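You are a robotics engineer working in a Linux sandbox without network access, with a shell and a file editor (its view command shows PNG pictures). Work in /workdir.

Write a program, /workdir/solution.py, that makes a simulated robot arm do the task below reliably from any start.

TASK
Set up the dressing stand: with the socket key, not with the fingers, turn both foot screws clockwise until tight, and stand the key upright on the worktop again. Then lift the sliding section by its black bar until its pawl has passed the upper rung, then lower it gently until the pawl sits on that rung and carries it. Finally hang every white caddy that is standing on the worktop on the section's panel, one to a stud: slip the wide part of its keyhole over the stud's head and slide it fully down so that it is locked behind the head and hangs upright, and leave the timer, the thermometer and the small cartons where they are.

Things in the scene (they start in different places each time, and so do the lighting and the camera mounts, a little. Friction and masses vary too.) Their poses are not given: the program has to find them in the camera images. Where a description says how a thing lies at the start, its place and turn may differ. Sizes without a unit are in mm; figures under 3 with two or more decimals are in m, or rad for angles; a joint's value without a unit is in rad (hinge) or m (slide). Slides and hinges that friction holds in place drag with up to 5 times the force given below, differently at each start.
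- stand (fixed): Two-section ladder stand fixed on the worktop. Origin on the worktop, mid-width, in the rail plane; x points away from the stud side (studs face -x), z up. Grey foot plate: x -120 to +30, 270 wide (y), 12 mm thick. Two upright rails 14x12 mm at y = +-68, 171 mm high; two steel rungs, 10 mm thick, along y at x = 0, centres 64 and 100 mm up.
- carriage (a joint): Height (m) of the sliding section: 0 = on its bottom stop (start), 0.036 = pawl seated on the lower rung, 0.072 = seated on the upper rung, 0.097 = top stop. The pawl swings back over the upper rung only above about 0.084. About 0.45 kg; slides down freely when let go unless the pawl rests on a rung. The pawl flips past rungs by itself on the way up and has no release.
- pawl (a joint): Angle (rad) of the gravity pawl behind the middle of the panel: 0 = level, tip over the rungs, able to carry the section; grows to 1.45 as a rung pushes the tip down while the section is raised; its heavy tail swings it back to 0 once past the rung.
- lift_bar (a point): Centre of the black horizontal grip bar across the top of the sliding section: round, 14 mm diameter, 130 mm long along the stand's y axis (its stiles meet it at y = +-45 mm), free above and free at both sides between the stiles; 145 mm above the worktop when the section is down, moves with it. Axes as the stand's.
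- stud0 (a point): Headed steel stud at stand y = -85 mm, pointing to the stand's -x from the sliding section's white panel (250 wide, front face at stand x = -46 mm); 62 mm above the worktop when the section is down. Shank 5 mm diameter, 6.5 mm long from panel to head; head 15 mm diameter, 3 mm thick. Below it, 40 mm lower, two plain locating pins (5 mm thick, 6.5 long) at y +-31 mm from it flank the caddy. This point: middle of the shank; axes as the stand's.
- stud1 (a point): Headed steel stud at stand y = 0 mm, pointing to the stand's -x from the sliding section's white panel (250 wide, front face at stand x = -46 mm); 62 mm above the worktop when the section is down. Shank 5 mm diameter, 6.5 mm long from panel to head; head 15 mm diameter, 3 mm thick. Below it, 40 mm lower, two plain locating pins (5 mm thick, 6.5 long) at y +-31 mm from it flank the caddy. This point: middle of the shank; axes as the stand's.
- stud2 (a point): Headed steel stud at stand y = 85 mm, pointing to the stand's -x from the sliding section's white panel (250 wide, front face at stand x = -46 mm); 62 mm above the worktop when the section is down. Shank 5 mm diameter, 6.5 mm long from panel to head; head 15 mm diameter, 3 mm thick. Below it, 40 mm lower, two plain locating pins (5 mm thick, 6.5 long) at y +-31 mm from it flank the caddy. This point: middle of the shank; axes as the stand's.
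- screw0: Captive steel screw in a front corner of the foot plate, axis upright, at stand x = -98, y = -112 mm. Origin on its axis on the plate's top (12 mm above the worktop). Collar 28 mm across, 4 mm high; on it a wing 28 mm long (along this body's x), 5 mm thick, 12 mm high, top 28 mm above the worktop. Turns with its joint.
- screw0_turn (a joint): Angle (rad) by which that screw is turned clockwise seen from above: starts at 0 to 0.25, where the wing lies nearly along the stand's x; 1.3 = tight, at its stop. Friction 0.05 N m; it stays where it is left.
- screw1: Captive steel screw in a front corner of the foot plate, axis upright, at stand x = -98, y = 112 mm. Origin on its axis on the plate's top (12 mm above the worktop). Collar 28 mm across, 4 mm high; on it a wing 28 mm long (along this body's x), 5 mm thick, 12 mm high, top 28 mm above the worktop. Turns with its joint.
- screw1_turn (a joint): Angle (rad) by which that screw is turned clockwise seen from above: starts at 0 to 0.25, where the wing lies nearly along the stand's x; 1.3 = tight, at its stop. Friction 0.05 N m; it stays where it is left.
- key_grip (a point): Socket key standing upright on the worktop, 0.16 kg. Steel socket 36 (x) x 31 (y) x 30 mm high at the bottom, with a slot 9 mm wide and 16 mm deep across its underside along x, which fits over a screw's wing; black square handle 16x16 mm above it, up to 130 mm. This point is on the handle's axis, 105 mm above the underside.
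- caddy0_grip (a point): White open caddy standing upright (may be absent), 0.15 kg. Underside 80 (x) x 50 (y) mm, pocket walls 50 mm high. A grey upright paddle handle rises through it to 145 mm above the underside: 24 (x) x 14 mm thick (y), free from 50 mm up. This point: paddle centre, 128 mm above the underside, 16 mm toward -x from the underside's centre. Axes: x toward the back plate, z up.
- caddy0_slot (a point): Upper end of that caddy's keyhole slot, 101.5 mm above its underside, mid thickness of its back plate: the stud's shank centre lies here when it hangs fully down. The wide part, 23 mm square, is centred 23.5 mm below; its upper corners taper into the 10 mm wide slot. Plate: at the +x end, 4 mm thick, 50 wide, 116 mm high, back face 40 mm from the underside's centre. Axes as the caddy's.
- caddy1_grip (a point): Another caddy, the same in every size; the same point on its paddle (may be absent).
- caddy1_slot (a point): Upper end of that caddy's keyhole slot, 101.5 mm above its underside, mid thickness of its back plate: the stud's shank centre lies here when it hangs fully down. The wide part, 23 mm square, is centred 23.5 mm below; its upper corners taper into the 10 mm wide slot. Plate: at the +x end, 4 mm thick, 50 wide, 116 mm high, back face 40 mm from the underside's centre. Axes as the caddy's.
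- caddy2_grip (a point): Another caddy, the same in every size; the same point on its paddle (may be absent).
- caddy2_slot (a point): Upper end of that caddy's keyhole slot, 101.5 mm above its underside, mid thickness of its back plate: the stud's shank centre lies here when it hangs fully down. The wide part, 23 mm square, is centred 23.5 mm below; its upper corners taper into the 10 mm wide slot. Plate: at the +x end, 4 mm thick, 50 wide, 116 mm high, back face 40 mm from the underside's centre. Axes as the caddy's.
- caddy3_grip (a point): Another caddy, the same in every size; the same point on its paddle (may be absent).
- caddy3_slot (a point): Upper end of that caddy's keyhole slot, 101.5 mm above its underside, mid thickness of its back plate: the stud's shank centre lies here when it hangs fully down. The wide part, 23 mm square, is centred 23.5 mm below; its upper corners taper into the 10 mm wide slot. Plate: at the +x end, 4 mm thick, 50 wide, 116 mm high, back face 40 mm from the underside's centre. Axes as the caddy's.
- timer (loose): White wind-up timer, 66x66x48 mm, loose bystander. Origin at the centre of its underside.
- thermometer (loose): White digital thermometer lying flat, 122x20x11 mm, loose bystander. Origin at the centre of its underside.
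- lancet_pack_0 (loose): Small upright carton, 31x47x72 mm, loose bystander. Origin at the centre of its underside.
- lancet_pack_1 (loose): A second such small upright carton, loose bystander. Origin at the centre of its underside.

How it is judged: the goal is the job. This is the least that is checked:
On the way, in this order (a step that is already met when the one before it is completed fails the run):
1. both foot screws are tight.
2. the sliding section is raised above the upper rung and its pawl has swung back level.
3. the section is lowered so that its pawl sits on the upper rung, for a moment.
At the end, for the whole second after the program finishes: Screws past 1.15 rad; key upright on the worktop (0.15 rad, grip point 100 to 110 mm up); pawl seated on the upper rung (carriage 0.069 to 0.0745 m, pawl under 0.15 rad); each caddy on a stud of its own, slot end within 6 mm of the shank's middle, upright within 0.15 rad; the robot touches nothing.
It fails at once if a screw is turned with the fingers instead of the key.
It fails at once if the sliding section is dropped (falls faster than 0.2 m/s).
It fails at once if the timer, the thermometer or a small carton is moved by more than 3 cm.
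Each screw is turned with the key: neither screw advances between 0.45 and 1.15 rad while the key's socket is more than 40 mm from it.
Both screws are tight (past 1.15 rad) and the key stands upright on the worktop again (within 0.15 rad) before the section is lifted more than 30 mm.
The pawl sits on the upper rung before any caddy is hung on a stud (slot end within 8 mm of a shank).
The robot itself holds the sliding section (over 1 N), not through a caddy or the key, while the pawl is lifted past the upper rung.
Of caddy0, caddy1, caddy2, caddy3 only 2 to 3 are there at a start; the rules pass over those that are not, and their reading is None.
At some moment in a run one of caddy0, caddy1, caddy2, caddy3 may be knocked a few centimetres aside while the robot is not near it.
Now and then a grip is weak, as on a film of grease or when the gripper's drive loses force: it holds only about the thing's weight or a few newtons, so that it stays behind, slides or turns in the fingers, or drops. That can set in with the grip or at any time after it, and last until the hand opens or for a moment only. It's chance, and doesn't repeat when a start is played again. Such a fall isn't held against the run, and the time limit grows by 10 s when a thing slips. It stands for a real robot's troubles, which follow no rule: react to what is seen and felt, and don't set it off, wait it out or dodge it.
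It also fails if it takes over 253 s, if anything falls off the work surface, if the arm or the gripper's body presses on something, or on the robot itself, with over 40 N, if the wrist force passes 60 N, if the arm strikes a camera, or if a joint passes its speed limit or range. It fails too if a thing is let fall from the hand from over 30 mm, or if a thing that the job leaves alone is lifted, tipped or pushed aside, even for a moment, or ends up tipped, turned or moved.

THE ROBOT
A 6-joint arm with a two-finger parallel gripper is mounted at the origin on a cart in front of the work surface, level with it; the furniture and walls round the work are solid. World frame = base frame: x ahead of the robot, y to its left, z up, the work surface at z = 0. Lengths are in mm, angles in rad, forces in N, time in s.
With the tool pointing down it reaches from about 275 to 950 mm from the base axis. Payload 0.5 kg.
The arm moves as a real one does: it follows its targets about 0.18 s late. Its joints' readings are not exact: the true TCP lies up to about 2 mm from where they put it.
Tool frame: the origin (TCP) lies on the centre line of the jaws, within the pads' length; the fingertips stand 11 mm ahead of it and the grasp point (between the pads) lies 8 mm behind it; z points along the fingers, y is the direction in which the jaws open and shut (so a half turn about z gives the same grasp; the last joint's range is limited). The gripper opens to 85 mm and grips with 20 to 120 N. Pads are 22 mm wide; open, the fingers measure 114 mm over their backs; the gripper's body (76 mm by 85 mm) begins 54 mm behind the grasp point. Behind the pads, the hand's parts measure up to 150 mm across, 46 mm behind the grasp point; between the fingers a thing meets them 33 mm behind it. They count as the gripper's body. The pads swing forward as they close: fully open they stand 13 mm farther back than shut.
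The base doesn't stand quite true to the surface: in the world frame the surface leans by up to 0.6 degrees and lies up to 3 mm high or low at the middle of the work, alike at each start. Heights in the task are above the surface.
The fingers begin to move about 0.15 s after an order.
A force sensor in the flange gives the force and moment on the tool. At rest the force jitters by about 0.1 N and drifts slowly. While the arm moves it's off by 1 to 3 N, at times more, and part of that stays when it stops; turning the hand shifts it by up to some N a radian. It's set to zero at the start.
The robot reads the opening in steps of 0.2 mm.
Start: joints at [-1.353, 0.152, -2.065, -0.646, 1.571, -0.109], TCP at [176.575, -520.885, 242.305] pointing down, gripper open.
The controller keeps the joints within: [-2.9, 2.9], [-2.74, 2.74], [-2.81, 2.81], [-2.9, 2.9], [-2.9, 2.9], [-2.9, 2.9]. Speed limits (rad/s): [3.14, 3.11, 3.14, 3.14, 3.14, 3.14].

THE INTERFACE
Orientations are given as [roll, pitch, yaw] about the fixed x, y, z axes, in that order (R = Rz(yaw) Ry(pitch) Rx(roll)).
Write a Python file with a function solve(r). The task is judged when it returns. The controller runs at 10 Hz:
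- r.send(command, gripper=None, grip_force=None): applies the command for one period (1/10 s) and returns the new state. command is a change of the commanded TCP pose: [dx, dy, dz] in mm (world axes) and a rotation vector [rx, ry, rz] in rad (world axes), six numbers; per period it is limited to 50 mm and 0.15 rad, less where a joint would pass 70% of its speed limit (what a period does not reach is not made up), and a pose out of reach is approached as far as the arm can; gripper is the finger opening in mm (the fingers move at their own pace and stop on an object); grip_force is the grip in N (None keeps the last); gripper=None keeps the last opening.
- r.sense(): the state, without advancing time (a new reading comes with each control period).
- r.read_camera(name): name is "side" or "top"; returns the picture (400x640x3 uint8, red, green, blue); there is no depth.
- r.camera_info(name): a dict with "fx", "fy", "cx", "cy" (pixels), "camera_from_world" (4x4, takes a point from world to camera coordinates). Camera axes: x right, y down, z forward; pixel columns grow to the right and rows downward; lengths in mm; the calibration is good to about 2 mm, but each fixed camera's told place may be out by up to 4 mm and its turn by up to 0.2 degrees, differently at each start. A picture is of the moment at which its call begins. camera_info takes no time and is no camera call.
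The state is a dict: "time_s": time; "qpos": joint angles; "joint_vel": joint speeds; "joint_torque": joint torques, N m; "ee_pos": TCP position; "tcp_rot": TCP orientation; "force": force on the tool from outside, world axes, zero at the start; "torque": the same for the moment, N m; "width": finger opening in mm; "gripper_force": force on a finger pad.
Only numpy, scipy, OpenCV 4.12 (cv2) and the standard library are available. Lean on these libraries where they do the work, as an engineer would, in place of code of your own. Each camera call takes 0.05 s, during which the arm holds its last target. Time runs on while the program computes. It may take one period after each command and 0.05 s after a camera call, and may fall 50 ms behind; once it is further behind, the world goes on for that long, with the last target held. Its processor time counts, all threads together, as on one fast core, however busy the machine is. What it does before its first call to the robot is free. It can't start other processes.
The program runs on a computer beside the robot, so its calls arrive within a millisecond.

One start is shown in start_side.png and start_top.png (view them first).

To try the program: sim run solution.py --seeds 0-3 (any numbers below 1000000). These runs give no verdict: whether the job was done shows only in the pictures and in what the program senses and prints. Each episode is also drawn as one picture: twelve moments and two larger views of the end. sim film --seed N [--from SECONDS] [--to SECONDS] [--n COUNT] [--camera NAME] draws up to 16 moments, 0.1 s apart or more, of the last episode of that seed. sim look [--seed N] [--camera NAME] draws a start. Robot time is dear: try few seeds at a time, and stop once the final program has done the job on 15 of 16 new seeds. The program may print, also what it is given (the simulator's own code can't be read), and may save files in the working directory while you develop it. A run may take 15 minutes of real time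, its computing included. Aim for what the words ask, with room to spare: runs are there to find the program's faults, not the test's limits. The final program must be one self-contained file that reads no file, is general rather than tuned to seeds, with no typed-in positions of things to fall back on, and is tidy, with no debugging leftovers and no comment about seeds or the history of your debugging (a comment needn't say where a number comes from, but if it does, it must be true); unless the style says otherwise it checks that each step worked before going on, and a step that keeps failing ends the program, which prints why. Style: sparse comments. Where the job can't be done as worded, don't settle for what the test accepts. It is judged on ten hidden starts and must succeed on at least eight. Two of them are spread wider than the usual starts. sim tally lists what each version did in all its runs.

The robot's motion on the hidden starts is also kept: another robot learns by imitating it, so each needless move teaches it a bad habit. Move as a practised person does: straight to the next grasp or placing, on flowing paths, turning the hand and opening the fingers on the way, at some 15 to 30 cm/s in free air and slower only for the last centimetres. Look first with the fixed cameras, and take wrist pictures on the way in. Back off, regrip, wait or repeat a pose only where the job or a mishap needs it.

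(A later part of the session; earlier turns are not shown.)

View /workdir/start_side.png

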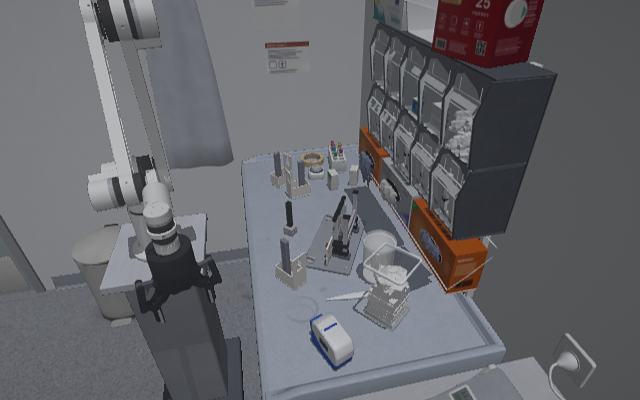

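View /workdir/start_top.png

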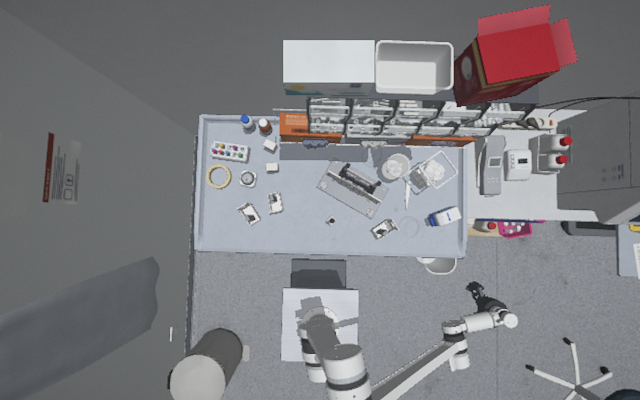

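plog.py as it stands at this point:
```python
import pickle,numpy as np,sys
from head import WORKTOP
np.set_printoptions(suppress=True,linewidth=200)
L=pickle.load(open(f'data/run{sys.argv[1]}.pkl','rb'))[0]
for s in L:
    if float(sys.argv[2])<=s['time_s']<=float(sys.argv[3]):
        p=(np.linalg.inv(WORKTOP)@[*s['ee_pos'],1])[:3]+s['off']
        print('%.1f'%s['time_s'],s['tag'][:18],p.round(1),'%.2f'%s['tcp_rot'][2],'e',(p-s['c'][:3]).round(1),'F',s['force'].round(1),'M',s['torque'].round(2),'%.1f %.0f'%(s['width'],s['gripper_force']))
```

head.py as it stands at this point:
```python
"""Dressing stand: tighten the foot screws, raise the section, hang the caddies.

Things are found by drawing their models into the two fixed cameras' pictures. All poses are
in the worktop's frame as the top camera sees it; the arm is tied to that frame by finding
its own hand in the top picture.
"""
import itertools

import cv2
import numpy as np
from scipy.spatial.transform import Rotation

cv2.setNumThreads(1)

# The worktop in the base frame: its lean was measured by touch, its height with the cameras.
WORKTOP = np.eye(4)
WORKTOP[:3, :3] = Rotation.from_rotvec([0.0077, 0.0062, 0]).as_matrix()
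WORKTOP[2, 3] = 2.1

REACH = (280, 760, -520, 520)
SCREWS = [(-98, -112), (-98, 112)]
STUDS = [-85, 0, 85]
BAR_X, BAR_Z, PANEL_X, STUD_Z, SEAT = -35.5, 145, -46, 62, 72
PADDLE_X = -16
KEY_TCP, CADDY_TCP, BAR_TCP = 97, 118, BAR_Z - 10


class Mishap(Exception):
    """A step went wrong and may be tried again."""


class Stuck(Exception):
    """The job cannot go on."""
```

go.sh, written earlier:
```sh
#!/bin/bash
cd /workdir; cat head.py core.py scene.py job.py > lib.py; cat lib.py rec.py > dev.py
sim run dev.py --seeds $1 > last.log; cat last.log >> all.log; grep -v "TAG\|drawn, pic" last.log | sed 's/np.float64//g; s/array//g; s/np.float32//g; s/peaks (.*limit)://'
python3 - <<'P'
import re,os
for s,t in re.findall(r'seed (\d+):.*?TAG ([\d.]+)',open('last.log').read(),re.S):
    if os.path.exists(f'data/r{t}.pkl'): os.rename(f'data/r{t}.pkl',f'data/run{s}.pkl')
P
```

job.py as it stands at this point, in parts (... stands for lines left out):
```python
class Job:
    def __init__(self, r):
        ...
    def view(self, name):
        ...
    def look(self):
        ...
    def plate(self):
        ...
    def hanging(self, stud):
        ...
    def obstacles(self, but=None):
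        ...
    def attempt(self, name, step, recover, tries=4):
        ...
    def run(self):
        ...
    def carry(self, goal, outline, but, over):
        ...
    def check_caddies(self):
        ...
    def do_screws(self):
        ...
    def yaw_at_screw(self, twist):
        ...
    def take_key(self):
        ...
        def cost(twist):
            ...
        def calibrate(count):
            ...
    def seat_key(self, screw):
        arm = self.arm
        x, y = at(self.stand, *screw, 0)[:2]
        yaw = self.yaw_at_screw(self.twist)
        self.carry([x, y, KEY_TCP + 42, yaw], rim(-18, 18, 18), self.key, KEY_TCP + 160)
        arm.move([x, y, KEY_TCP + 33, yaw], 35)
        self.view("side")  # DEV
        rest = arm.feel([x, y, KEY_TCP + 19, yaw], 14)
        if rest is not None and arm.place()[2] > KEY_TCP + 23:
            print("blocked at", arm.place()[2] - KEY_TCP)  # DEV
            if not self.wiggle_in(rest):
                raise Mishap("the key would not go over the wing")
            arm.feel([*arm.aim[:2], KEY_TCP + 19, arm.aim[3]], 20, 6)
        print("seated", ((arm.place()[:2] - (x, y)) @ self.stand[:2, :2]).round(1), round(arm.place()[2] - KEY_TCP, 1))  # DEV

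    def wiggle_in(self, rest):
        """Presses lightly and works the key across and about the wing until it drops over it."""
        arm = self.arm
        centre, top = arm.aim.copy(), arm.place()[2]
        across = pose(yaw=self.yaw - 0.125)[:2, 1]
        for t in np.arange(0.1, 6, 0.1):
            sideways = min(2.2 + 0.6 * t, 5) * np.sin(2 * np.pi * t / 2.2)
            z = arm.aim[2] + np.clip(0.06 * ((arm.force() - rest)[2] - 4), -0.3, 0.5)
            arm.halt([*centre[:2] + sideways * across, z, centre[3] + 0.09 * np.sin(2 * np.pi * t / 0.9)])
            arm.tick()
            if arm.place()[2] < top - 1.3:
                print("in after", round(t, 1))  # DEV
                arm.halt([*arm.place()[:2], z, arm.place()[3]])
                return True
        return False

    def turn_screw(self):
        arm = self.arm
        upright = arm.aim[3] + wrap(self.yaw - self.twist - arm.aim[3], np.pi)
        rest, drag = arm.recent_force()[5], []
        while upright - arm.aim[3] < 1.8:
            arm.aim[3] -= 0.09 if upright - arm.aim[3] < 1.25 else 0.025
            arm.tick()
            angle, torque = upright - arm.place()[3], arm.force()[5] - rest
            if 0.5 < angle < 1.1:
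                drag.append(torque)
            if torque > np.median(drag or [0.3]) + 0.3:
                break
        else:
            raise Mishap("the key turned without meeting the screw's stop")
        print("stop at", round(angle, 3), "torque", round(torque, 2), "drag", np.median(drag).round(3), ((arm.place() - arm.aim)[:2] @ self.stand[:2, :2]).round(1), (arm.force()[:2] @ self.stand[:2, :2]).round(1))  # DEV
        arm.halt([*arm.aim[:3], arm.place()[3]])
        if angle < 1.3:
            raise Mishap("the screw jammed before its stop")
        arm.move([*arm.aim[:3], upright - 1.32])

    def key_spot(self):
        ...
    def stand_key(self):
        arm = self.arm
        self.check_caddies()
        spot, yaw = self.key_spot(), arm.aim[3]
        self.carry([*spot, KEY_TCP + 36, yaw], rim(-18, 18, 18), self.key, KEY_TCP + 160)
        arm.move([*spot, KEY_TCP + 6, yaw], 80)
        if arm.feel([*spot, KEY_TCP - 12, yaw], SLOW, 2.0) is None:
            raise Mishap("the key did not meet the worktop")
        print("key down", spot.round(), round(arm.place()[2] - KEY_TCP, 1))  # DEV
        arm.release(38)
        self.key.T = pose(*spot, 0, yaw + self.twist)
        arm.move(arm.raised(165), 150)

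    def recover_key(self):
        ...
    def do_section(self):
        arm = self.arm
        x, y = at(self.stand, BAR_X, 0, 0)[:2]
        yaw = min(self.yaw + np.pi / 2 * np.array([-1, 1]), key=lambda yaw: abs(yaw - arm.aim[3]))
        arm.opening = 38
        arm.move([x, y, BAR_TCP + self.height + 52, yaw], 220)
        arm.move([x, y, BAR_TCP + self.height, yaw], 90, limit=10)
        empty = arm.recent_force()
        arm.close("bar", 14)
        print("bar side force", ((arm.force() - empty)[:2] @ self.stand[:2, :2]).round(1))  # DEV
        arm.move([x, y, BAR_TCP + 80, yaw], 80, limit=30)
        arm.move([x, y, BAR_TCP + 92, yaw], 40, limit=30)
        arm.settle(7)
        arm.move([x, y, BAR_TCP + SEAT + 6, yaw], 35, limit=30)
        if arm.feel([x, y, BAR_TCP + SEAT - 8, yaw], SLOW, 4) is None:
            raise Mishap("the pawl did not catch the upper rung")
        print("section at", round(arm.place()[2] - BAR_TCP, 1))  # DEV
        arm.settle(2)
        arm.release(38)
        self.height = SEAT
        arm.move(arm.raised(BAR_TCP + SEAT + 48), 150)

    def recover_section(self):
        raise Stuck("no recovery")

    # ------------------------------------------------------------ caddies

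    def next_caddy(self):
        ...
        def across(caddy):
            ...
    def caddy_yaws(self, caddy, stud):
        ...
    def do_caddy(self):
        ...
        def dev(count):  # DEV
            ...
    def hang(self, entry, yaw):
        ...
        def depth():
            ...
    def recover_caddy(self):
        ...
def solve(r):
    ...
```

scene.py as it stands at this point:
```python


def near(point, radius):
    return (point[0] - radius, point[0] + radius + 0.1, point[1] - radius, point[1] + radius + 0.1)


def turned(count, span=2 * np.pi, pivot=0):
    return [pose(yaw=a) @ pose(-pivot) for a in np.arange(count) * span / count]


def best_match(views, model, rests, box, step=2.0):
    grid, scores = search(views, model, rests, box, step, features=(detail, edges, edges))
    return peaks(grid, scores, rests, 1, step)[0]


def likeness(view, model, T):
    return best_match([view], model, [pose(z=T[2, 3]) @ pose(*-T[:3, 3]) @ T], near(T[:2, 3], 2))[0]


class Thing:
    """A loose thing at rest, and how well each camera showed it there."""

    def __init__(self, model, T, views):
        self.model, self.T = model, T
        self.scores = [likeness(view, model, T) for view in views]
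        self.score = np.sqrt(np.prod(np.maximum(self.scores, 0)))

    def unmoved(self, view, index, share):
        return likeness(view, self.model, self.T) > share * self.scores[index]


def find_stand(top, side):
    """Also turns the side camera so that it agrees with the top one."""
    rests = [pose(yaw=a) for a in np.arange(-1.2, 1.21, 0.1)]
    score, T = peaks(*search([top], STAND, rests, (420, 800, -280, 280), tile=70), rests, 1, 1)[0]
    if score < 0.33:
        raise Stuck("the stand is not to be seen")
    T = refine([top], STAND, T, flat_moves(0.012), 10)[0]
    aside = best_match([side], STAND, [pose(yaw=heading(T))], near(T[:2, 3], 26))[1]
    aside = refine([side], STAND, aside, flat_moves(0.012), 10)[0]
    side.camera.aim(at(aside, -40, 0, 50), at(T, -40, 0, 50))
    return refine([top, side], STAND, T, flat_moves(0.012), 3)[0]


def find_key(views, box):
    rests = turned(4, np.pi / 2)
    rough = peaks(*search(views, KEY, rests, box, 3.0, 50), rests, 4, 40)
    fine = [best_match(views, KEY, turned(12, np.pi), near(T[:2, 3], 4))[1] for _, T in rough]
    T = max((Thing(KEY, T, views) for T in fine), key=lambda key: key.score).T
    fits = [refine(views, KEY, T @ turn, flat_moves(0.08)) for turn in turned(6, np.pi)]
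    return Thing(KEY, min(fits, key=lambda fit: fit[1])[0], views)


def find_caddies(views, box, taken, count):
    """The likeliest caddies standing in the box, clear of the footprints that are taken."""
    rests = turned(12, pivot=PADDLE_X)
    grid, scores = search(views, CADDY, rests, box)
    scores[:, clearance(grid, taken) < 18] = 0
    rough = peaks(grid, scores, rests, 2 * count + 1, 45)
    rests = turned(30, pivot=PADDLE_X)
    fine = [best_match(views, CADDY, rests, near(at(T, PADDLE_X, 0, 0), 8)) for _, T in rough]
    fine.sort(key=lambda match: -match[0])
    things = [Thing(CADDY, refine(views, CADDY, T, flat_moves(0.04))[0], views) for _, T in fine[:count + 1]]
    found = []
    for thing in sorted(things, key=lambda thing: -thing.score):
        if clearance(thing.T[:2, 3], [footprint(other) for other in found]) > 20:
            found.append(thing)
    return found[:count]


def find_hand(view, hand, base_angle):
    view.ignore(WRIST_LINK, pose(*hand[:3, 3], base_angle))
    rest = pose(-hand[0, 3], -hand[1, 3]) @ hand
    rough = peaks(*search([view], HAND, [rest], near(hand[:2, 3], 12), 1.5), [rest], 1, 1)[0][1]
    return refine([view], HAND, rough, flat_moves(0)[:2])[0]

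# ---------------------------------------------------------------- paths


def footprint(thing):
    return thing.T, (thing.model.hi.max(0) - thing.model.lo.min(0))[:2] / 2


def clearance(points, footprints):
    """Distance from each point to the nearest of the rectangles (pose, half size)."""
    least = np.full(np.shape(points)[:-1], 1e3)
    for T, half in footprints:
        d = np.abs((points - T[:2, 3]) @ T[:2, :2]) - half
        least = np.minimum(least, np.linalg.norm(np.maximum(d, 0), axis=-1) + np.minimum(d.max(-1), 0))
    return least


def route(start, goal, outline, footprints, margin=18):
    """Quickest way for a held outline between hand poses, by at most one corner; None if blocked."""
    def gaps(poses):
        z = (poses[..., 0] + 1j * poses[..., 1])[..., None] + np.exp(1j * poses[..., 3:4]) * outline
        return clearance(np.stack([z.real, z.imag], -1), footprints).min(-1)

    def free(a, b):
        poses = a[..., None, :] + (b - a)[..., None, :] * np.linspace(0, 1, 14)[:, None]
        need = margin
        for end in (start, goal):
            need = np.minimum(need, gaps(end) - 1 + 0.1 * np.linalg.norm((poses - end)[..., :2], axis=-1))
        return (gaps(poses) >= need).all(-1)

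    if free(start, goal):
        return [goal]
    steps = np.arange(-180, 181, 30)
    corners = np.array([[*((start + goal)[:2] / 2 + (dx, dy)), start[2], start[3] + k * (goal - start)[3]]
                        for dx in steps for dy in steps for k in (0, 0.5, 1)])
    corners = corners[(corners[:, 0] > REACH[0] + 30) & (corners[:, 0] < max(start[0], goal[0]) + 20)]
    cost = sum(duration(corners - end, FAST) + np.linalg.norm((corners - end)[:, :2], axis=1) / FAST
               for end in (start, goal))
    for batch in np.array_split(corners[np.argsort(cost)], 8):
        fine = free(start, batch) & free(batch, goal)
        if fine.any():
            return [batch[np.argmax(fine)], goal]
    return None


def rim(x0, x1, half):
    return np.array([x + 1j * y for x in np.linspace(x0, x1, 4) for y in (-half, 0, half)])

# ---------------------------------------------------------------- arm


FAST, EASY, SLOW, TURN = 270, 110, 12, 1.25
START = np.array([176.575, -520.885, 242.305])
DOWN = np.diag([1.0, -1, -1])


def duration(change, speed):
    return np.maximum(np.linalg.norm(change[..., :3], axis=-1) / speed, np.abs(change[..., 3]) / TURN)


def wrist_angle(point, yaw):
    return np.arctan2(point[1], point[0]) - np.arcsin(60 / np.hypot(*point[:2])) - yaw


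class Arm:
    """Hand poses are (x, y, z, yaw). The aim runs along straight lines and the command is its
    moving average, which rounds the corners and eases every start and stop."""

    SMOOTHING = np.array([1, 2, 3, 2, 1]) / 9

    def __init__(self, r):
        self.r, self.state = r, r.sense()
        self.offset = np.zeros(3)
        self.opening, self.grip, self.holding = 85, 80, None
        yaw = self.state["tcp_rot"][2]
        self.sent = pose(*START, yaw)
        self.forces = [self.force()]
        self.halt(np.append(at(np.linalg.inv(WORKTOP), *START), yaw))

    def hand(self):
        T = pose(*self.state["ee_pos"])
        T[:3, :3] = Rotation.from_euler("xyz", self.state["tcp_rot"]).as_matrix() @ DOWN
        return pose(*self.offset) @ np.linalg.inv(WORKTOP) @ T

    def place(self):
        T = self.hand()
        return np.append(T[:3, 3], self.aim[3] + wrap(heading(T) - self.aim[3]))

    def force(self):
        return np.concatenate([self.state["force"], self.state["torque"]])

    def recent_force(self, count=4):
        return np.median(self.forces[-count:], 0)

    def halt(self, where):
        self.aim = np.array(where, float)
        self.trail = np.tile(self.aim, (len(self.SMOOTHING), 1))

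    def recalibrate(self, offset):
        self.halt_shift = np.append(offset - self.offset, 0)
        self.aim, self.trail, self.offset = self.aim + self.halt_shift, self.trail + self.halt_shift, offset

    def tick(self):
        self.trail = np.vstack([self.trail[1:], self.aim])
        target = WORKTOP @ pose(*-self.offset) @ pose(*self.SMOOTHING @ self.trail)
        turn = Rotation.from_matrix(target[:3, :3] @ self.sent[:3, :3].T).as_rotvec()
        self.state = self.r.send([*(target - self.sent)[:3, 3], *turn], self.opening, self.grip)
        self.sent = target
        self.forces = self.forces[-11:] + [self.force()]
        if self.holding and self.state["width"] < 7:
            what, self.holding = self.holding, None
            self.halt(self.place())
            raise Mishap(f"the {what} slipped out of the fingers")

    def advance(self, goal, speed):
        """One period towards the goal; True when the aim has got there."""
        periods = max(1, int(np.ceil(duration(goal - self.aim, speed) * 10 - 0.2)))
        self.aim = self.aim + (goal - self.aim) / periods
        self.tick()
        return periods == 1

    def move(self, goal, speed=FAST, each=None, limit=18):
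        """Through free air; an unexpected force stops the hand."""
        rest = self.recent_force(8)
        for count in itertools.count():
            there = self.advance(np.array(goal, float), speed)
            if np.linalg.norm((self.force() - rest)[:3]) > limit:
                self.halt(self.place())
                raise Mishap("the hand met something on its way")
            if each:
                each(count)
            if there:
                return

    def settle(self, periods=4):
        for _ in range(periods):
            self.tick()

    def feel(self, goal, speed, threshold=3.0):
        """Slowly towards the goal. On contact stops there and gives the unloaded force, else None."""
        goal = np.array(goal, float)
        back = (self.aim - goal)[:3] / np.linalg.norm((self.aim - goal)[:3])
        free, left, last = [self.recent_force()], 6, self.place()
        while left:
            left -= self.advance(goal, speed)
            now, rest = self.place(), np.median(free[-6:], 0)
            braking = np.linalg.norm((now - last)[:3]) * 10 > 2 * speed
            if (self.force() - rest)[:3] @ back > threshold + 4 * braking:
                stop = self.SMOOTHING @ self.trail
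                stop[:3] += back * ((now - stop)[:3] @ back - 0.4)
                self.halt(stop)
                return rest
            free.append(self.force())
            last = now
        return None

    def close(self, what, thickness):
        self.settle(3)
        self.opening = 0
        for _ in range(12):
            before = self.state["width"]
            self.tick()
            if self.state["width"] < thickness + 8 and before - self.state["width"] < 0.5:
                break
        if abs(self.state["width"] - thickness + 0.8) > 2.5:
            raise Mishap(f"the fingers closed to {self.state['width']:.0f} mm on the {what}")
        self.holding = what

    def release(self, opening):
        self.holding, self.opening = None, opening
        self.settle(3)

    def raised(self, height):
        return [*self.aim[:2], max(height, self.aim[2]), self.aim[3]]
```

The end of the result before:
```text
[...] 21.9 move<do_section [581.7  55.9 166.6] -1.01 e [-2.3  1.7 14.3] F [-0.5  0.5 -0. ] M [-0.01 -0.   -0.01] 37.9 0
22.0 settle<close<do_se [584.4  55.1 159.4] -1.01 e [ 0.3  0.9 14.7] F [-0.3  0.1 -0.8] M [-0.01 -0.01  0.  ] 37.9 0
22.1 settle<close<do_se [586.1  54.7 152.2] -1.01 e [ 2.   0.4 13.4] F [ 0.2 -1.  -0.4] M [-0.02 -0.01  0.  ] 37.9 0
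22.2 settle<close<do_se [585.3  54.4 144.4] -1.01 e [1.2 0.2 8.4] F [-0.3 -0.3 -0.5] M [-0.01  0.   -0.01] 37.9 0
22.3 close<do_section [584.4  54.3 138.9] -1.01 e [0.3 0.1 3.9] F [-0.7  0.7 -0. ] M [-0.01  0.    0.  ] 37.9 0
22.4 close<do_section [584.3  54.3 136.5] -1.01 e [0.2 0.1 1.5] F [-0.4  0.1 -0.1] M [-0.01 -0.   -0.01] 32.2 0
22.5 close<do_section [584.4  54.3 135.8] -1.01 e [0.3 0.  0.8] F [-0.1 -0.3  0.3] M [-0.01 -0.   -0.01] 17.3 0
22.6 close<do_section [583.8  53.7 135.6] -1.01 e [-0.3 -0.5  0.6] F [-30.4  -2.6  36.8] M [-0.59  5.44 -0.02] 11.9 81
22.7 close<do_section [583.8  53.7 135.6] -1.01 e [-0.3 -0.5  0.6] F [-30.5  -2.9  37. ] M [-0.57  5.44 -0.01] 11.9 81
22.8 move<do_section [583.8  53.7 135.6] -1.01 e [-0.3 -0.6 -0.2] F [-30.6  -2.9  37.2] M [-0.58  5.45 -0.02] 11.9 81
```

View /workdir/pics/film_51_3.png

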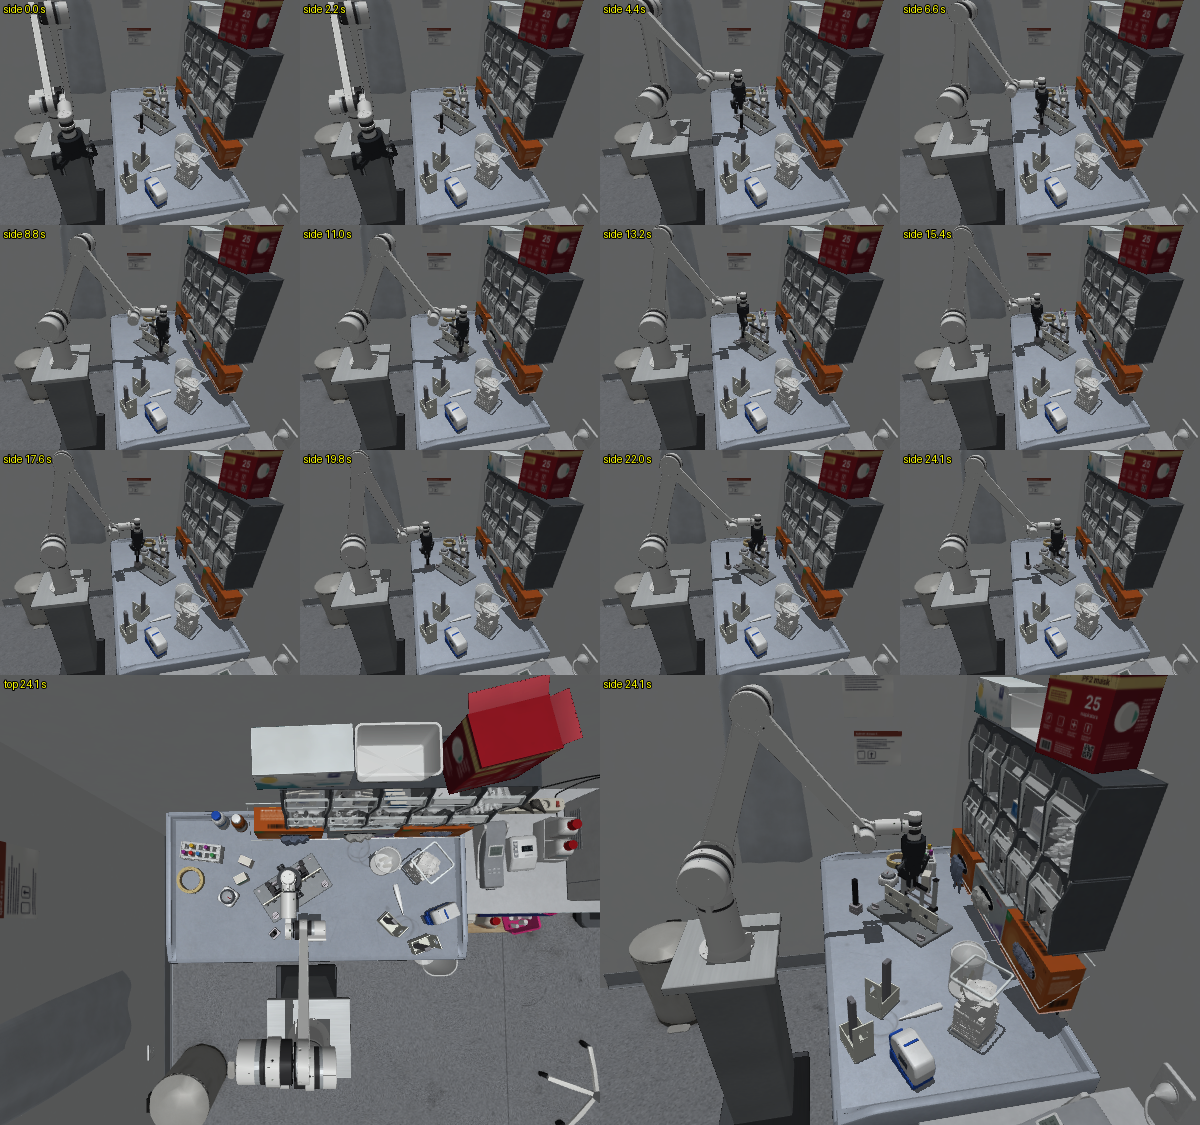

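```bash
cd /workdir; python3 - <<'E'
s=open('job.py').read()
s=s.replace('''        arm.opening = 38
        arm.move([x, y, BAR_TCP + self.height + 52''','''        arm.opening, arm.grip = 34, 20
        arm.move([x, y, BAR_TCP + self.height + 52''')
s=s.replace('''        arm.move([x, y, BAR_TCP + 80, yaw], 80, limit=30)
''','''        arm.move([x, y, BAR_TCP + self.height + 6, yaw], 30, limit=35)
        arm.grip = 70
        arm.move([x, y, BAR_TCP + 80, yaw], 80, limit=35)
''')
s=s.replace("arm.move([*spot, KEY_TCP + 6, yaw], 80)","arm.move([*spot, KEY_TCP + 4, yaw], 80)")
open('job.py','w').write(s)
s=open('scene.py').read()
s=s.replace("270, 110, 12, 1.25","270, 110, 9, 1.25").replace("@ back - 0.4)","@ back + 0.1)")
open('scene.py','w').write(s)
E
./go.sh 3; python3 plog.py 3 22 26.5
```

```text
seed 3: ran (27.55 s, 2.4 s of it while the program computed)
   {'wrist_N': 40.0, 'joint_speed': 0.35}
  printed:
    stand [614.2  73.1] 0.56 key [476.4 -40.7] 2.54 [(([ 435., -316.]), (-2.37), (0.78)), (([ 357., -432.]), (-1.23), (0.75)), (([282., 210.]), (-1.76), (0.23))]
    hand [ 1.1  -3.12  0.  ]
    hand [ 1.38 -2.89  0.  ]
    hand [ 1.46 -3.28  0.  ]
    blocked at 28.211189020948936
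    in after 3.0
    seated [0.1 1.6] 19.4
    stop at 1.486 torque 0.81 drag 0.192 [-0.2 -0.1] [-4.  -4.4]
    seated [-0.  0.] 19.2
    stop at 1.476 torque 0.69 drag 0.21 [-0.2 -0.5] [-2.5 -3.5]
    key down [403. 118.] 1.1
    bar side force [-22.6  12. ]
    raising the section: the hand met something on its way
    Stopped: no recovery
1 run
22.1 move<stand_key<do_ [457.1 117.  136.9] -0.76 e [28.5 -0.2  2.5] F [ 1.5  0.7 -2.5] M [-0.   -0.08  0.  ] 15.1 78
22.1 move<stand_key<do_ [440.1 117.2 135.5] -0.76 e [26.8 -0.4  5.1] F [-0.1 -0.7 -2.3] M [-0.01  0.02  0.01] 15.1 78
22.2 move<stand_key<do_ [424.7 117.7 133.2] -0.76 e [19.  -0.1  8.9] F [-1.5  0.7 -1.4] M [-0.    0.05 -0.  ] 15.1 78
22.4 move<stand_key<do_ [413.2 118.  128.9] -0.76 e [10.   0.1 11.9] F [-1.7  1.3 -1.8] M [ 0.    0.05 -0.  ] 15.1 78
22.4 feel<stand_key<do_ [407.8 118.2 124.6] -0.76 e [ 4.6  0.3 14.8] F [-1.2 -0.1 -0.5] M [-0.01  0.04 -0.  ] 15.1 78
22.6 feel<stand_key<do_ [405.5 118.2 117.2] -0.76 e [ 2.3  0.3 13. ] F [-0.  -0.3 -1.1] M [-0.01  0.02 -0.  ] 15.1 78
22.6 feel<stand_key<do_ [404.1 118.  109.1] -0.76 e [0.9 0.1 8.2] F [-0.  -0.  -0.7] M [-0.01  0.01 -0.  ] 15.1 78
22.8 feel<stand_key<do_ [403.4 117.8 103.5] -0.76 e [ 0.2 -0.   4.2] F [ 0.4  0.4 -1.8] M [-0.01  0.   -0.  ] 15.1 78
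22.9 feel<stand_key<do_ [403.3 117.8 100.6] -0.76 e [ 0.1 -0.   2.3] F [-0.1  0.3 -1.8] M [-0.01  0.   -0.  ] 15.1 78
22.9 feel<stand_key<do_ [403.4 117.9  99.4] -0.76 e [0.2 0.  1.9] F [-0.1  0.  -1.1] M [-0. -0.  0.] 15.1 78
23.1 feel<stand_key<do_ [403.5 117.9  98.5] -0.76 e [0.3 0.  1.9] F [-0.1 -0.  -1.6] M [-0.01 -0.01  0.  ] 15.1 78
23.1 feel<stand_key<do_ [404.  118.   98.1] -0.76 e [0.9 0.1 2.4] F [-1.3 -0.   5.8] M [-0.14  0.38 -0.01] 15.1 79
23.2 settle<release<sta [404.7 118.   98. ] -0.76 e [ 1.6  0.1 -0.1] F [-2.6  0.  12.5] M [-0.26  0.72 -0.01] 15.1 80
23.4 settle<release<sta [404.4 118.   97.7] -0.76 e [ 1.2  0.1 -0.4] F [ 0.3 -0.2  0.4] M [-0.   -0.03 -0.  ] 21.0 0
23.4 settle<release<sta [403.5 117.8  97.1] -0.76 e [ 0.3 -0.  -1.1] F [-0.4  0.4 -0.5] M [-0.01  0.01 -0.  ] 35.7 0
23.6 move<stand_key<do_ [403.  117.8  96.7] -0.76 e [-0.2 -0.1 -2.9] F [ 0.2  0.3 -0.3] M [0.   0.   0.01] 37.9 0
23.6 move<stand_key<do_ [402.5 117.7  97.3] -0.76 e [-0.7 -0.2 -6.8] F [ 0.1  0.3 -0.4] M [-0.01 -0.01  0.  ] 37.9 0
23.8 move<stand_key<do_ [401.7 117.6 100.1] -0.76 e [ -1.4  -0.3 -12.9] F [-0.1  0.2 -0.7] M [-0.   -0.01 -0.  ] 37.9 0
23.9 move<stand_key<do_ [400.1 117.4 105.8] -0.76 e [ -3.1  -0.5 -19.1] F [-0.6  0.8 -1.3] M [-0.01  0.02 -0.01] 37.9 0
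23.9 move<stand_key<do_ [399.6 117.4 115.3] -0.76 e [ -3.6  -0.4 -23. ] F [-0.4  0.9 -0.2] M [-0.  0. -0.] 37.9 0
24.1 move<do_section [400.1 117.6 127.4] -0.76 e [ -5.3   0.5 -23. ] F [ 0.8  0.7 -0.3] M [-0.    0.   -0.01] 37.9 0
24.1 move<do_section [401.6 117.9 140.1] -0.76 e [-10.5   3.2 -20.1] F [-1.4 -0.2 -0.5] M [-0.01  0.03 -0.01] 34.2 0
24.2 move<do_section [405.7 117.6 151.4] -0.76 e [-19.8   7.6 -14.8] F [-0.2  1.2 -0.4] M [ 0.02  0.03 -0.  ] 34.0 0
24.4 move<do_section [415.  114.9 160.1] -0.77 e [-28.3  11.1  -9.8] F [-0.2  1.  -1.4] M [ 0.03  0.03 -0.  ] 34.0 0
24.4 move<do_section [429.8 110.2 168.1] -0.79 e [-33.6  13.5  -4.3] F [-1.2 -0.8  0.5] M [ 0.    0.04 -0.  ] 34.0 0
24.6 move<do_section [447.9 104.2 172.6] -0.82 e [-35.7  14.6  -2.2] F [-0.8  0.8  0.2] M [ 0.    0.02 -0.01] 34.0 0
24.6 move<do_section [467.1  97.5 175.1] -0.85 e [-36.6  15.   -2.1] F [ 0.5 -0.2  0.3] M [ 0.    0.01 -0.  ] 34.0 0
24.8 move<do_section [486.9  90.7 177.4] -0.87 e [-36.8  15.2  -2.2] F [ 0.3 -0.3 -0. ] M [ 0.    0.01 -0.  ] 34.0 0
24.9 move<do_section [507.   83.8 180. ] -0.90 e [-36.9  15.4  -2.1] F [-0.2  0.2 -1. ] M [-0.01  0.01 -0.  ] 34.0 0
24.9 move<do_section [527.1  76.9 182.5] -0.93 e [-34.7  14.8  -0.8] F [-1.1  0.2  1.4] M [-0.01  0.   -0.01] 34.0 0
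25.1 move<do_section [546.2  70.3 184.5] -0.96 e [-29.   13.    2.4] F [1.  1.6 0.5] M [-0.02 -0.01 -0.  ] 34.0 0
25.1 move<do_section [562.2  64.8 184.8] -0.98 e [-19.6   9.8   7.7] F [ 0.9 -0.2 -0. ] M [-0.02 -0.03 -0.  ] 34.0 0
25.2 move<do_section [573.3  60.6 181.9] -0.99 e [-10.7   6.4  12.3] F [ 1.2  0.3 -0.1] M [-0.02 -0.04 -0.01] 34.0 0
25.4 move<do_section [579.   57.6 174.9] -1.00 e [-5.1  3.4 13.9] F [ 0.  -0.2  0. ] M [-0.01 -0.02 -0.  ] 34.0 0
25.4 move<do_section [581.8  55.9 166.7] -1.01 e [-2.3  1.7 14.3] F [-0.4  0.3  0.6] M [-0.01  0.    0.01] 34.0 0
25.6 settle<close<do_se [584.5  55.1 159.4] -1.01 e [ 0.4  0.9 14.8] F [0.2 0.5 0.4] M [-0.02  0.   -0.  ] 34.0 0
25.6 settle<close<do_se [586.1  54.7 152.2] -1.01 e [ 2.   0.5 13.4] F [ 0.2 -0.   0.5] M [ 0.   -0.   -0.01] 34.0 0
25.8 settle<close<do_se [585.3  54.5 144.4] -1.01 e [1.2 0.3 8.4] F [-0.3  0.8 -0.3] M [-0.01  0.   -0.  ] 34.0 0
25.9 close<do_section [584.4  54.3 138.9] -1.01 e [0.3 0.1 3.9] F [ 0.4 -0.6  0.1] M [-0.02 -0.    0.  ] 34.0 0
25.9 close<do_section [584.3  54.3 136.5] -1.01 e [0.2 0.1 1.5] F [ 0.1 -0.1 -0.6] M [-0.01 -0.   -0.  ] 28.1 0
26.1 close<do_section [583.8  53.7 135.5] -1.01 e [-0.3 -0.6  0.5] F [-32.8  -6.5  25. ] M [-0.83  5.59 -0.03] 13.4 17
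26.1 close<do_section [583.8  53.7 135.6] -1.01 e [-0.3 -0.6  0.6] F [-25.1  -1.8  30.6] M [-0.43  4.54 -0.02] 13.4 24
26.2 move<do_section [583.8  53.7 135.6] -1.01 e [-0.3 -0.6  0.2] F [-25.2  -1.9  30.6] M [-0.43  4.54 -0.03] 13.4 24
```

```bash
cd /workdir; cat > plog.py <<'E'
import pickle,numpy as np,sys
from head import WORKTOP,Rotation
np.set_printoptions(suppress=True,linewidth=200)
L=pickle.load(open(f'data/run{sys.argv[1]}.pkl','rb'))[0]
k=int(sys.argv[4]) if len(sys.argv)>4 else 1
for s in L[::k]:
    if float(sys.argv[2])<=s['time_s']<=float(sys.argv[3]):
        p=(np.linalg.inv(WORKTOP)@[*s['ee_pos'],1])[:3]+s['off']
        z=WORKTOP[:3,:3].T@Rotation.from_euler('xyz',s['tcp_rot']).as_matrix()[:,2]*100
        f=lambda v,n=1:' '.join('%.*f'%(n,x) for x in v)
        print('%.1f'%s['time_s'],s['tag'][:12],f(p),'%.2f'%s['tcp_rot'][2],'|e',f(p-s['c'][:3]),'|t',f(z[:2]),'|F',f(s['force']),'|M',f(s['torque'],2),'|%.1f %.0f'%(s['width'],s['gripper_force']))
E
python3 plog.py 3 7.2 12.4
```

```text
7.2 move<carry<s 494.8 -44.4 140.2 -0.43 |e -19.6 7.4 1.2 |t 0.5 -0.1 |F -0.9 0.4 -1.6 |M -0.00 0.04 -0.00 |15.1 78
7.3 move<carry<s 506.5 -46.8 142.5 -0.33 |e -20.7 8.6 3.5 |t 0.7 -0.1 |F -1.7 0.3 -1.5 |M -0.00 0.02 -0.01 |15.1 78
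7.5 move<carry<s 518.6 -49.7 142.5 -0.21 |e -21.2 9.4 3.5 |t 0.6 -0.1 |F -1.3 0.7 -1.5 |M -0.00 0.02 0.00 |15.1 78
7.5 move<carry<s 531.1 -53.2 142.4 -0.10 |e -21.5 9.6 3.4 |t 0.5 -0.1 |F -0.8 -0.4 -3.1 |M 0.00 0.03 0.00 |15.1 78
7.7 move<carry<s 543.7 -56.8 142.4 0.01 |e -21.5 9.7 3.4 |t 0.5 -0.1 |F -2.0 -0.5 -1.5 |M -0.01 0.02 0.00 |15.1 78
7.8 move<seat_ke 556.4 -60.3 142.5 0.13 |e -20.1 9.4 3.8 |t 0.5 -0.1 |F -2.0 0.1 -2.0 |M -0.01 0.01 0.01 |15.1 78
7.8 move<seat_ke 568.4 -63.7 142.4 0.23 |e -16.6 8.5 4.8 |t 0.6 -0.1 |F -2.0 -1.9 -1.3 |M -0.02 0.01 0.00 |15.1 78
8.0 move<seat_ke 578.5 -66.6 141.9 0.32 |e -10.7 6.8 6.2 |t 0.6 -0.1 |F -1.8 0.2 -0.9 |M -0.01 -0.01 0.01 |15.1 78
8.1 feel<seat_ke 587.3 -69.1 139.8 0.40 |e -3.3 4.7 6.6 |t 0.6 -0.1 |F -1.2 -0.4 -1.8 |M -0.02 -0.00 0.00 |15.1 78
8.2 feel<seat_ke 589.2 -70.1 137.7 0.42 |e -1.4 3.8 7.0 |t 0.4 -0.1 |F -2.0 -0.6 -1.8 |M -0.01 0.01 0.00 |15.1 78
8.3 feel<seat_ke 589.6 -71.3 134.0 0.43 |e -1.0 2.5 5.2 |t -0.0 0.0 |F -2.0 0.0 -0.9 |M -0.01 0.02 -0.00 |15.1 78
8.4 feel<seat_ke 589.9 -72.4 130.8 0.43 |e -0.7 1.5 3.6 |t -0.1 0.0 |F -1.7 -1.0 -1.5 |M -0.02 0.03 -0.00 |15.1 78
8.5 feel<seat_ke 590.2 -73.1 128.6 0.44 |e -0.4 0.7 2.8 |t -0.1 0.0 |F -1.6 -0.3 -1.8 |M -0.01 0.02 -0.00 |15.1 78
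8.6 feel<seat_ke 590.6 -73.6 127.1 0.43 |e -0.0 0.3 2.7 |t -0.0 0.0 |F -1.4 0.0 -1.8 |M -0.01 0.02 -0.00 |15.1 78
8.7 feel<seat_ke 590.9 -73.8 125.8 0.43 |e 0.3 0.1 2.8 |t 0.1 0.0 |F -1.7 -0.0 -1.5 |M 0.00 0.04 -0.00 |15.1 78
8.8 feel<seat_ke 591.7 -74.0 125.2 0.43 |e 1.1 -0.2 3.6 |t 0.3 -0.1 |F -3.2 0.3 5.5 |M 0.10 0.36 0.02 |15.1 79
8.9 wiggle_in<se 592.6 -74.3 125.3 0.44 |e 2.3 -1.0 -0.2 |t 0.7 -0.1 |F -2.8 -0.2 8.4 |M 0.11 0.33 0.01 |15.1 79
9.0 wiggle_in<se 593.0 -74.3 125.6 0.47 |e 2.9 -1.6 -0.2 |t 0.8 -0.1 |F -1.0 -0.0 7.0 |M 0.23 0.00 0.01 |15.1 79
9.1 wiggle_in<se 593.0 -74.3 125.6 0.50 |e 3.1 -2.1 -0.5 |t 0.8 -0.1 |F -0.8 0.6 7.3 |M 0.23 -0.11 -0.00 |15.1 79
9.2 wiggle_in<se 592.8 -74.2 125.6 0.50 |e 3.1 -2.4 -0.9 |t 0.7 -0.1 |F -0.9 0.1 5.7 |M 0.20 -0.25 -0.01 |15.1 79
9.3 wiggle_in<se 592.4 -74.1 125.5 0.48 |e 2.8 -2.5 -1.1 |t 0.5 -0.1 |F -1.5 0.3 3.9 |M 0.25 -0.13 0.01 |15.1 79
9.4 wiggle_in<se 592.1 -74.1 125.5 0.44 |e 2.6 -2.5 -1.2 |t 0.4 -0.0 |F -2.1 0.2 3.3 |M 0.23 0.07 0.01 |15.1 79
9.5 wiggle_in<se 592.1 -74.1 125.7 0.39 |e 2.5 -2.4 -1.1 |t 0.4 -0.0 |F -1.5 -0.6 3.8 |M 0.13 0.11 0.01 |15.1 79
9.6 wiggle_in<se 592.0 -74.1 125.8 0.37 |e 2.2 -2.0 -1.1 |t 0.4 -0.0 |F -1.3 -0.3 2.2 |M 0.05 -0.09 -0.00 |15.1 78
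9.7 wiggle_in<se 591.4 -73.9 126.0 0.37 |e 1.4 -1.4 -0.9 |t 0.1 0.0 |F -1.7 -0.5 -1.3 |M -0.01 -0.01 -0.00 |15.1 78
9.8 wiggle_in<se 591.0 -73.9 126.1 0.41 |e 0.7 -0.7 -0.5 |t 0.1 0.0 |F -1.7 -0.0 -1.6 |M -0.00 0.03 -0.01 |15.1 78
9.9 wiggle_in<se 591.0 -73.9 126.2 0.45 |e 0.4 0.0 -0.3 |t 0.1 0.0 |F -1.4 -0.6 -1.3 |M -0.01 0.02 0.00 |15.1 78
10.0 wiggle_in<se 591.0 -73.9 126.2 0.49 |e 0.0 0.8 -0.0 |t 0.1 0.0 |F -1.5 -0.4 -2.2 |M -0.01 0.02 -0.00 |15.1 78
10.1 wiggle_in<se 591.0 -73.9 126.1 0.50 |e -0.3 1.5 0.2 |t 0.0 0.0 |F -1.0 -0.0 -1.9 |M -0.01 0.01 0.01 |15.1 78
10.2 wiggle_in<se 590.9 -73.8 126.1 0.48 |e -0.7 2.1 0.4 |t 0.0 0.0 |F -1.7 -0.3 -1.7 |M -0.01 0.01 -0.01 |15.1 78
10.3 wiggle_in<se 590.9 -74.1 126.1 0.44 |e -0.9 2.4 0.7 |t 0.0 0.0 |F -1.8 -0.9 -1.4 |M -0.01 0.02 -0.00 |15.1 78
10.4 wiggle_in<se 590.8 -74.5 126.1 0.40 |e -1.1 2.2 0.9 |t 0.0 0.0 |F -1.5 0.2 -2.5 |M -0.01 0.02 -0.00 |15.1 78
10.5 wiggle_in<se 590.8 -74.9 126.1 0.37 |e -1.2 1.8 1.2 |t 0.0 0.0 |F -2.0 -0.1 -1.2 |M -0.01 0.02 0.00 |15.1 78
10.6 wiggle_in<se 590.8 -75.4 125.9 0.37 |e -1.1 1.2 1.2 |t -0.0 0.0 |F -1.9 0.3 1.2 |M 0.13 0.08 0.00 |15.1 78
10.7 wiggle_in<se 591.4 -75.8 125.9 0.41 |e -0.3 0.3 1.3 |t 0.1 0.0 |F -1.4 -0.4 1.7 |M 0.03 0.06 0.00 |15.1 78
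10.8 wiggle_in<se 591.6 -75.9 125.9 0.45 |e 0.2 -0.4 1.4 |t 0.1 0.0 |F -1.6 0.0 1.8 |M 0.00 -0.06 -0.01 |15.1 78
10.9 wiggle_in<se 591.6 -75.9 125.9 0.49 |e 0.6 -1.1 1.4 |t 0.1 0.0 |F -1.7 -0.5 1.0 |M 0.03 -0.02 0.01 |15.1 78
11.0 wiggle_in<se 591.7 -75.9 126.0 0.50 |e 1.1 -2.0 1.5 |t 0.1 0.0 |F -1.6 0.1 -0.2 |M 0.06 0.09 0.01 |15.1 78
11.1 wiggle_in<se 591.8 -75.9 126.0 0.48 |e 1.6 -3.0 1.7 |t 0.2 -0.0 |F -1.4 -0.1 -1.0 |M 0.01 0.06 0.01 |15.1 78
11.2 wiggle_in<se 591.9 -76.0 126.0 0.44 |e 2.2 -3.9 1.9 |t 0.3 -0.0 |F -1.2 0.6 -1.6 |M -0.02 0.01 -0.00 |15.1 78
11.3 wiggle_in<se 591.9 -75.9 126.0 0.39 |e 2.4 -4.5 2.1 |t 0.3 -0.0 |F -2.0 -0.6 -0.3 |M -0.04 0.10 0.00 |15.1 78
11.4 wiggle_in<se 591.8 -75.3 125.9 0.36 |e 2.7 -4.5 2.2 |t 0.4 -0.1 |F -1.6 -0.6 1.9 |M -0.15 0.07 -0.00 |15.1 79
11.5 wiggle_in<se 591.7 -74.1 125.7 0.37 |e 2.7 -3.6 2.1 |t 0.5 -0.2 |F -1.8 -1.1 5.1 |M -0.24 -0.00 -0.01 |15.1 79
11.6 wiggle_in<se 591.0 -72.9 125.0 0.40 |e 2.1 -2.5 1.2 |t 0.4 -0.1 |F -0.7 -1.6 -2.1 |M -0.39 -0.16 0.03 |15.1 78
11.7 wiggle_in<se 589.8 -72.6 124.1 0.45 |e 0.7 -2.0 0.6 |t 0.2 -0.2 |F -0.5 -2.5 -1.7 |M -0.60 -0.28 0.03 |15.1 78
11.8 wiggle_in<se 589.6 -72.5 123.9 0.49 |e 0.3 -1.4 0.6 |t 0.1 -0.2 |F -1.5 -1.1 -2.1 |M -0.24 -0.07 0.02 |15.1 78
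11.9 feel<seat_ke 589.5 -72.4 123.8 0.50 |e -0.1 0.0 0.7 |t 0.1 -0.2 |F -1.1 -1.0 -1.9 |M -0.14 -0.05 0.00 |15.1 78
12.0 feel<seat_ke 589.5 -72.5 123.8 0.50 |e -0.1 0.0 1.3 |t 0.1 -0.2 |F -0.7 -0.8 -1.8 |M -0.20 -0.10 0.01 |15.1 78
12.1 feel<seat_ke 589.4 -72.5 123.1 0.49 |e -0.2 -0.0 1.8 |t -0.0 -0.2 |F -0.6 -2.5 -1.3 |M -0.54 -0.26 0.03 |15.1 78
12.2 feel<seat_ke 589.4 -72.5 122.1 0.49 |e -0.2 -0.0 2.4 |t -0.1 -0.1 |F -0.9 -2.4 -1.5 |M -0.54 -0.22 0.03 |15.1 78
12.3 feel<seat_ke 589.7 -72.5 120.8 0.49 |e 0.1 0.0 2.8 |t -0.0 -0.1 |F -1.1 -2.0 -1.2 |M -0.49 -0.17 0.02 |15.1 78
12.4 feel<seat_ke 590.0 -72.4 119.4 0.49 |e 0.4 0.1 2.6 |t 0.0 -0.0 |F -0.6 -1.9 -0.9 |M -0.42 -0.18 0.02 |15.1 78
```

```bash
cd /workdir; python3 - <<'E'
s=open('job.py').read()
a=s.index('        centre, top = arm.aim.copy()');b=s.index('    def turn_screw')
s=s[:a]+'''        centre, top, lead = arm.aim.copy(), arm.place()[2], np.zeros(2)
        across = pose(yaw=self.yaw - 0.125)[:2, 1]
        for t in np.arange(0.1, 7, 0.1):
            wanted = centre[:2] + np.clip(1.2 * (t - 0.6), 0, 4.5) * np.sin(2 * np.pi * (t - 0.6) / 2.7) * across
            # The joints stick, so the command leads by what the socket lags.
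            lead = np.clip(0.7 * lead + 0.5 * (wanted - at(arm.hand(), 0, 0, -KEY_TCP)[:2]), -3, 3)
            z = arm.aim[2] + np.clip(0.07 * ((arm.force() - rest)[2] - 3.5), -0.3, 0.2)
            arm.halt([*wanted + lead, z, centre[3] + 0.13 * np.sin(2 * np.pi * t / 0.9)])
            arm.tick()
            if arm.place()[2] < top - 1.3:
                print("in after", round(t, 1))  # DEV
                arm.halt([*arm.place()[:2], z, arm.place()[3]])
                return True
        return False

'''+s[b:]
s=s.replace('arm.close("bar", 14)','arm.close("bar", 14, rise=4)').replace("BAR_TCP + self.height + 6, yaw], 30","BAR_TCP + self.height + 10, yaw], 30").replace("arm.move([x, y, BAR_TCP + self.height, yaw], 90","arm.move([x, y, BAR_TCP + self.height - 2, yaw], 90")
s=s.replace('''        print("bar side force"''','''        tcp = arm.place()[2] - self.height - 0.5
        print("bar tcp", round(tcp, 1))  # DEV
        print("bar side force"''')
a=s.index('        arm.move([x, y, BAR_TCP + self.height + 10');b=s.index('    def recover_section')
s=s[:a]+s[a:b].replace('BAR_TCP','tcp')+s[b:]
s=s.replace('''            if 0.5 < angle < 1.1:''','''            if angle < 0.5: print("%.2f:%.2f" % (angle, torque), end=" ")  # DEV
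            if 0.5 < angle < 1.1:''')
s=s.replace('arm.feel([x, y, KEY_TCP + 19, yaw], 14)','arm.feel([x, y, KEY_TCP + 26, yaw], SLOW, 2.5, 0)\n        if rest is None:\n            rest = arm.feel([x, y, KEY_TCP + 19, yaw], 20, 3.5)').replace("arm.move([x, y, KEY_TCP + 33, yaw], 35)","arm.move([x, y, KEY_TCP + 32, yaw], 35)")
open('job.py','w').write(s)
s=open('scene.py').read()
s=s.replace('''    def close(self, what, thickness):
        self.settle(3)
        self.opening = 0
''','''    def close(self, what, thickness, rise=0):
        self.settle(3)
        self.opening = 0
        self.aim[2] += rise
        self.trail[:, 2] += rise
''')
s=s.replace("threshold=3.0):","threshold=3.0, linger=5):").replace("[self.recent_force()], 6, self","[self.recent_force()], linger + 1, self")
open('scene.py','w').write(s)
E
./go.sh 3
```

```text
seed 3: ran (48.84 s, 2.99 s of it while the program computed)
   {'wrist_N': 24.62, 'joint_speed': 0.35}
  printed:
    stand [614.2  73.1] 0.56 key [476.4 -40.7] 2.54 [(([ 435., -316.]), (-2.37), (0.78)), (([ 357., -432.]), (-1.23), (0.75)), (([282., 210.]), (-1.76), (0.23))]
    hand [ 1.06 -3.12  0.  ]
    hand [ 1.39 -2.89  0.  ]
    hand [ 1.5  -3.28  0.  ]
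    seated [ 0.5 -0.3] 19.6
    0.12:-0.01 0.13:-0.01 0.15:0.16 0.19:0.19 0.26:0.20 0.34:0.18 0.42:0.19 stop at 1.476 torque 0.64 drag 0.192 [-0.2 -0.6] [-1.7 -1.5]
    seated [-0.  0.] 19.2
    0.12:-0.01 0.13:-0.01 0.15:-0.00 0.20:-0.01 0.26:-0.00 0.34:0.22 0.42:0.21 stop at 1.476 torque 0.67 drag 0.205 [-0.2 -0.4] [-2.9 -3.4]
    key down [403. 118.] 1.1
    bar tcp 135.3
    bar side force [-12.2   5.6]
    section at 72.6
    side 0.66 [0.79 0.78]
    hand [-1.  -0.2  0. ]
    panel at [-0.   0.2 -1. ]
    slot end at [  0.   -0.  -23.7] True
    moved [ 357. -432.] [(([ 334., -362.]), (0.7120005380417304))]
    side 0.6 [0.69 0.74]
    hand [-0.9 -0.6  0. ]
    panel at [ 1.1 -0.1 -0. ]
    slot end at [  0.9  -0.7 -18.8] True
    hanging a caddy: the caddy did not slide fully down on the stud
    Stopped: no recovery
1 run
```

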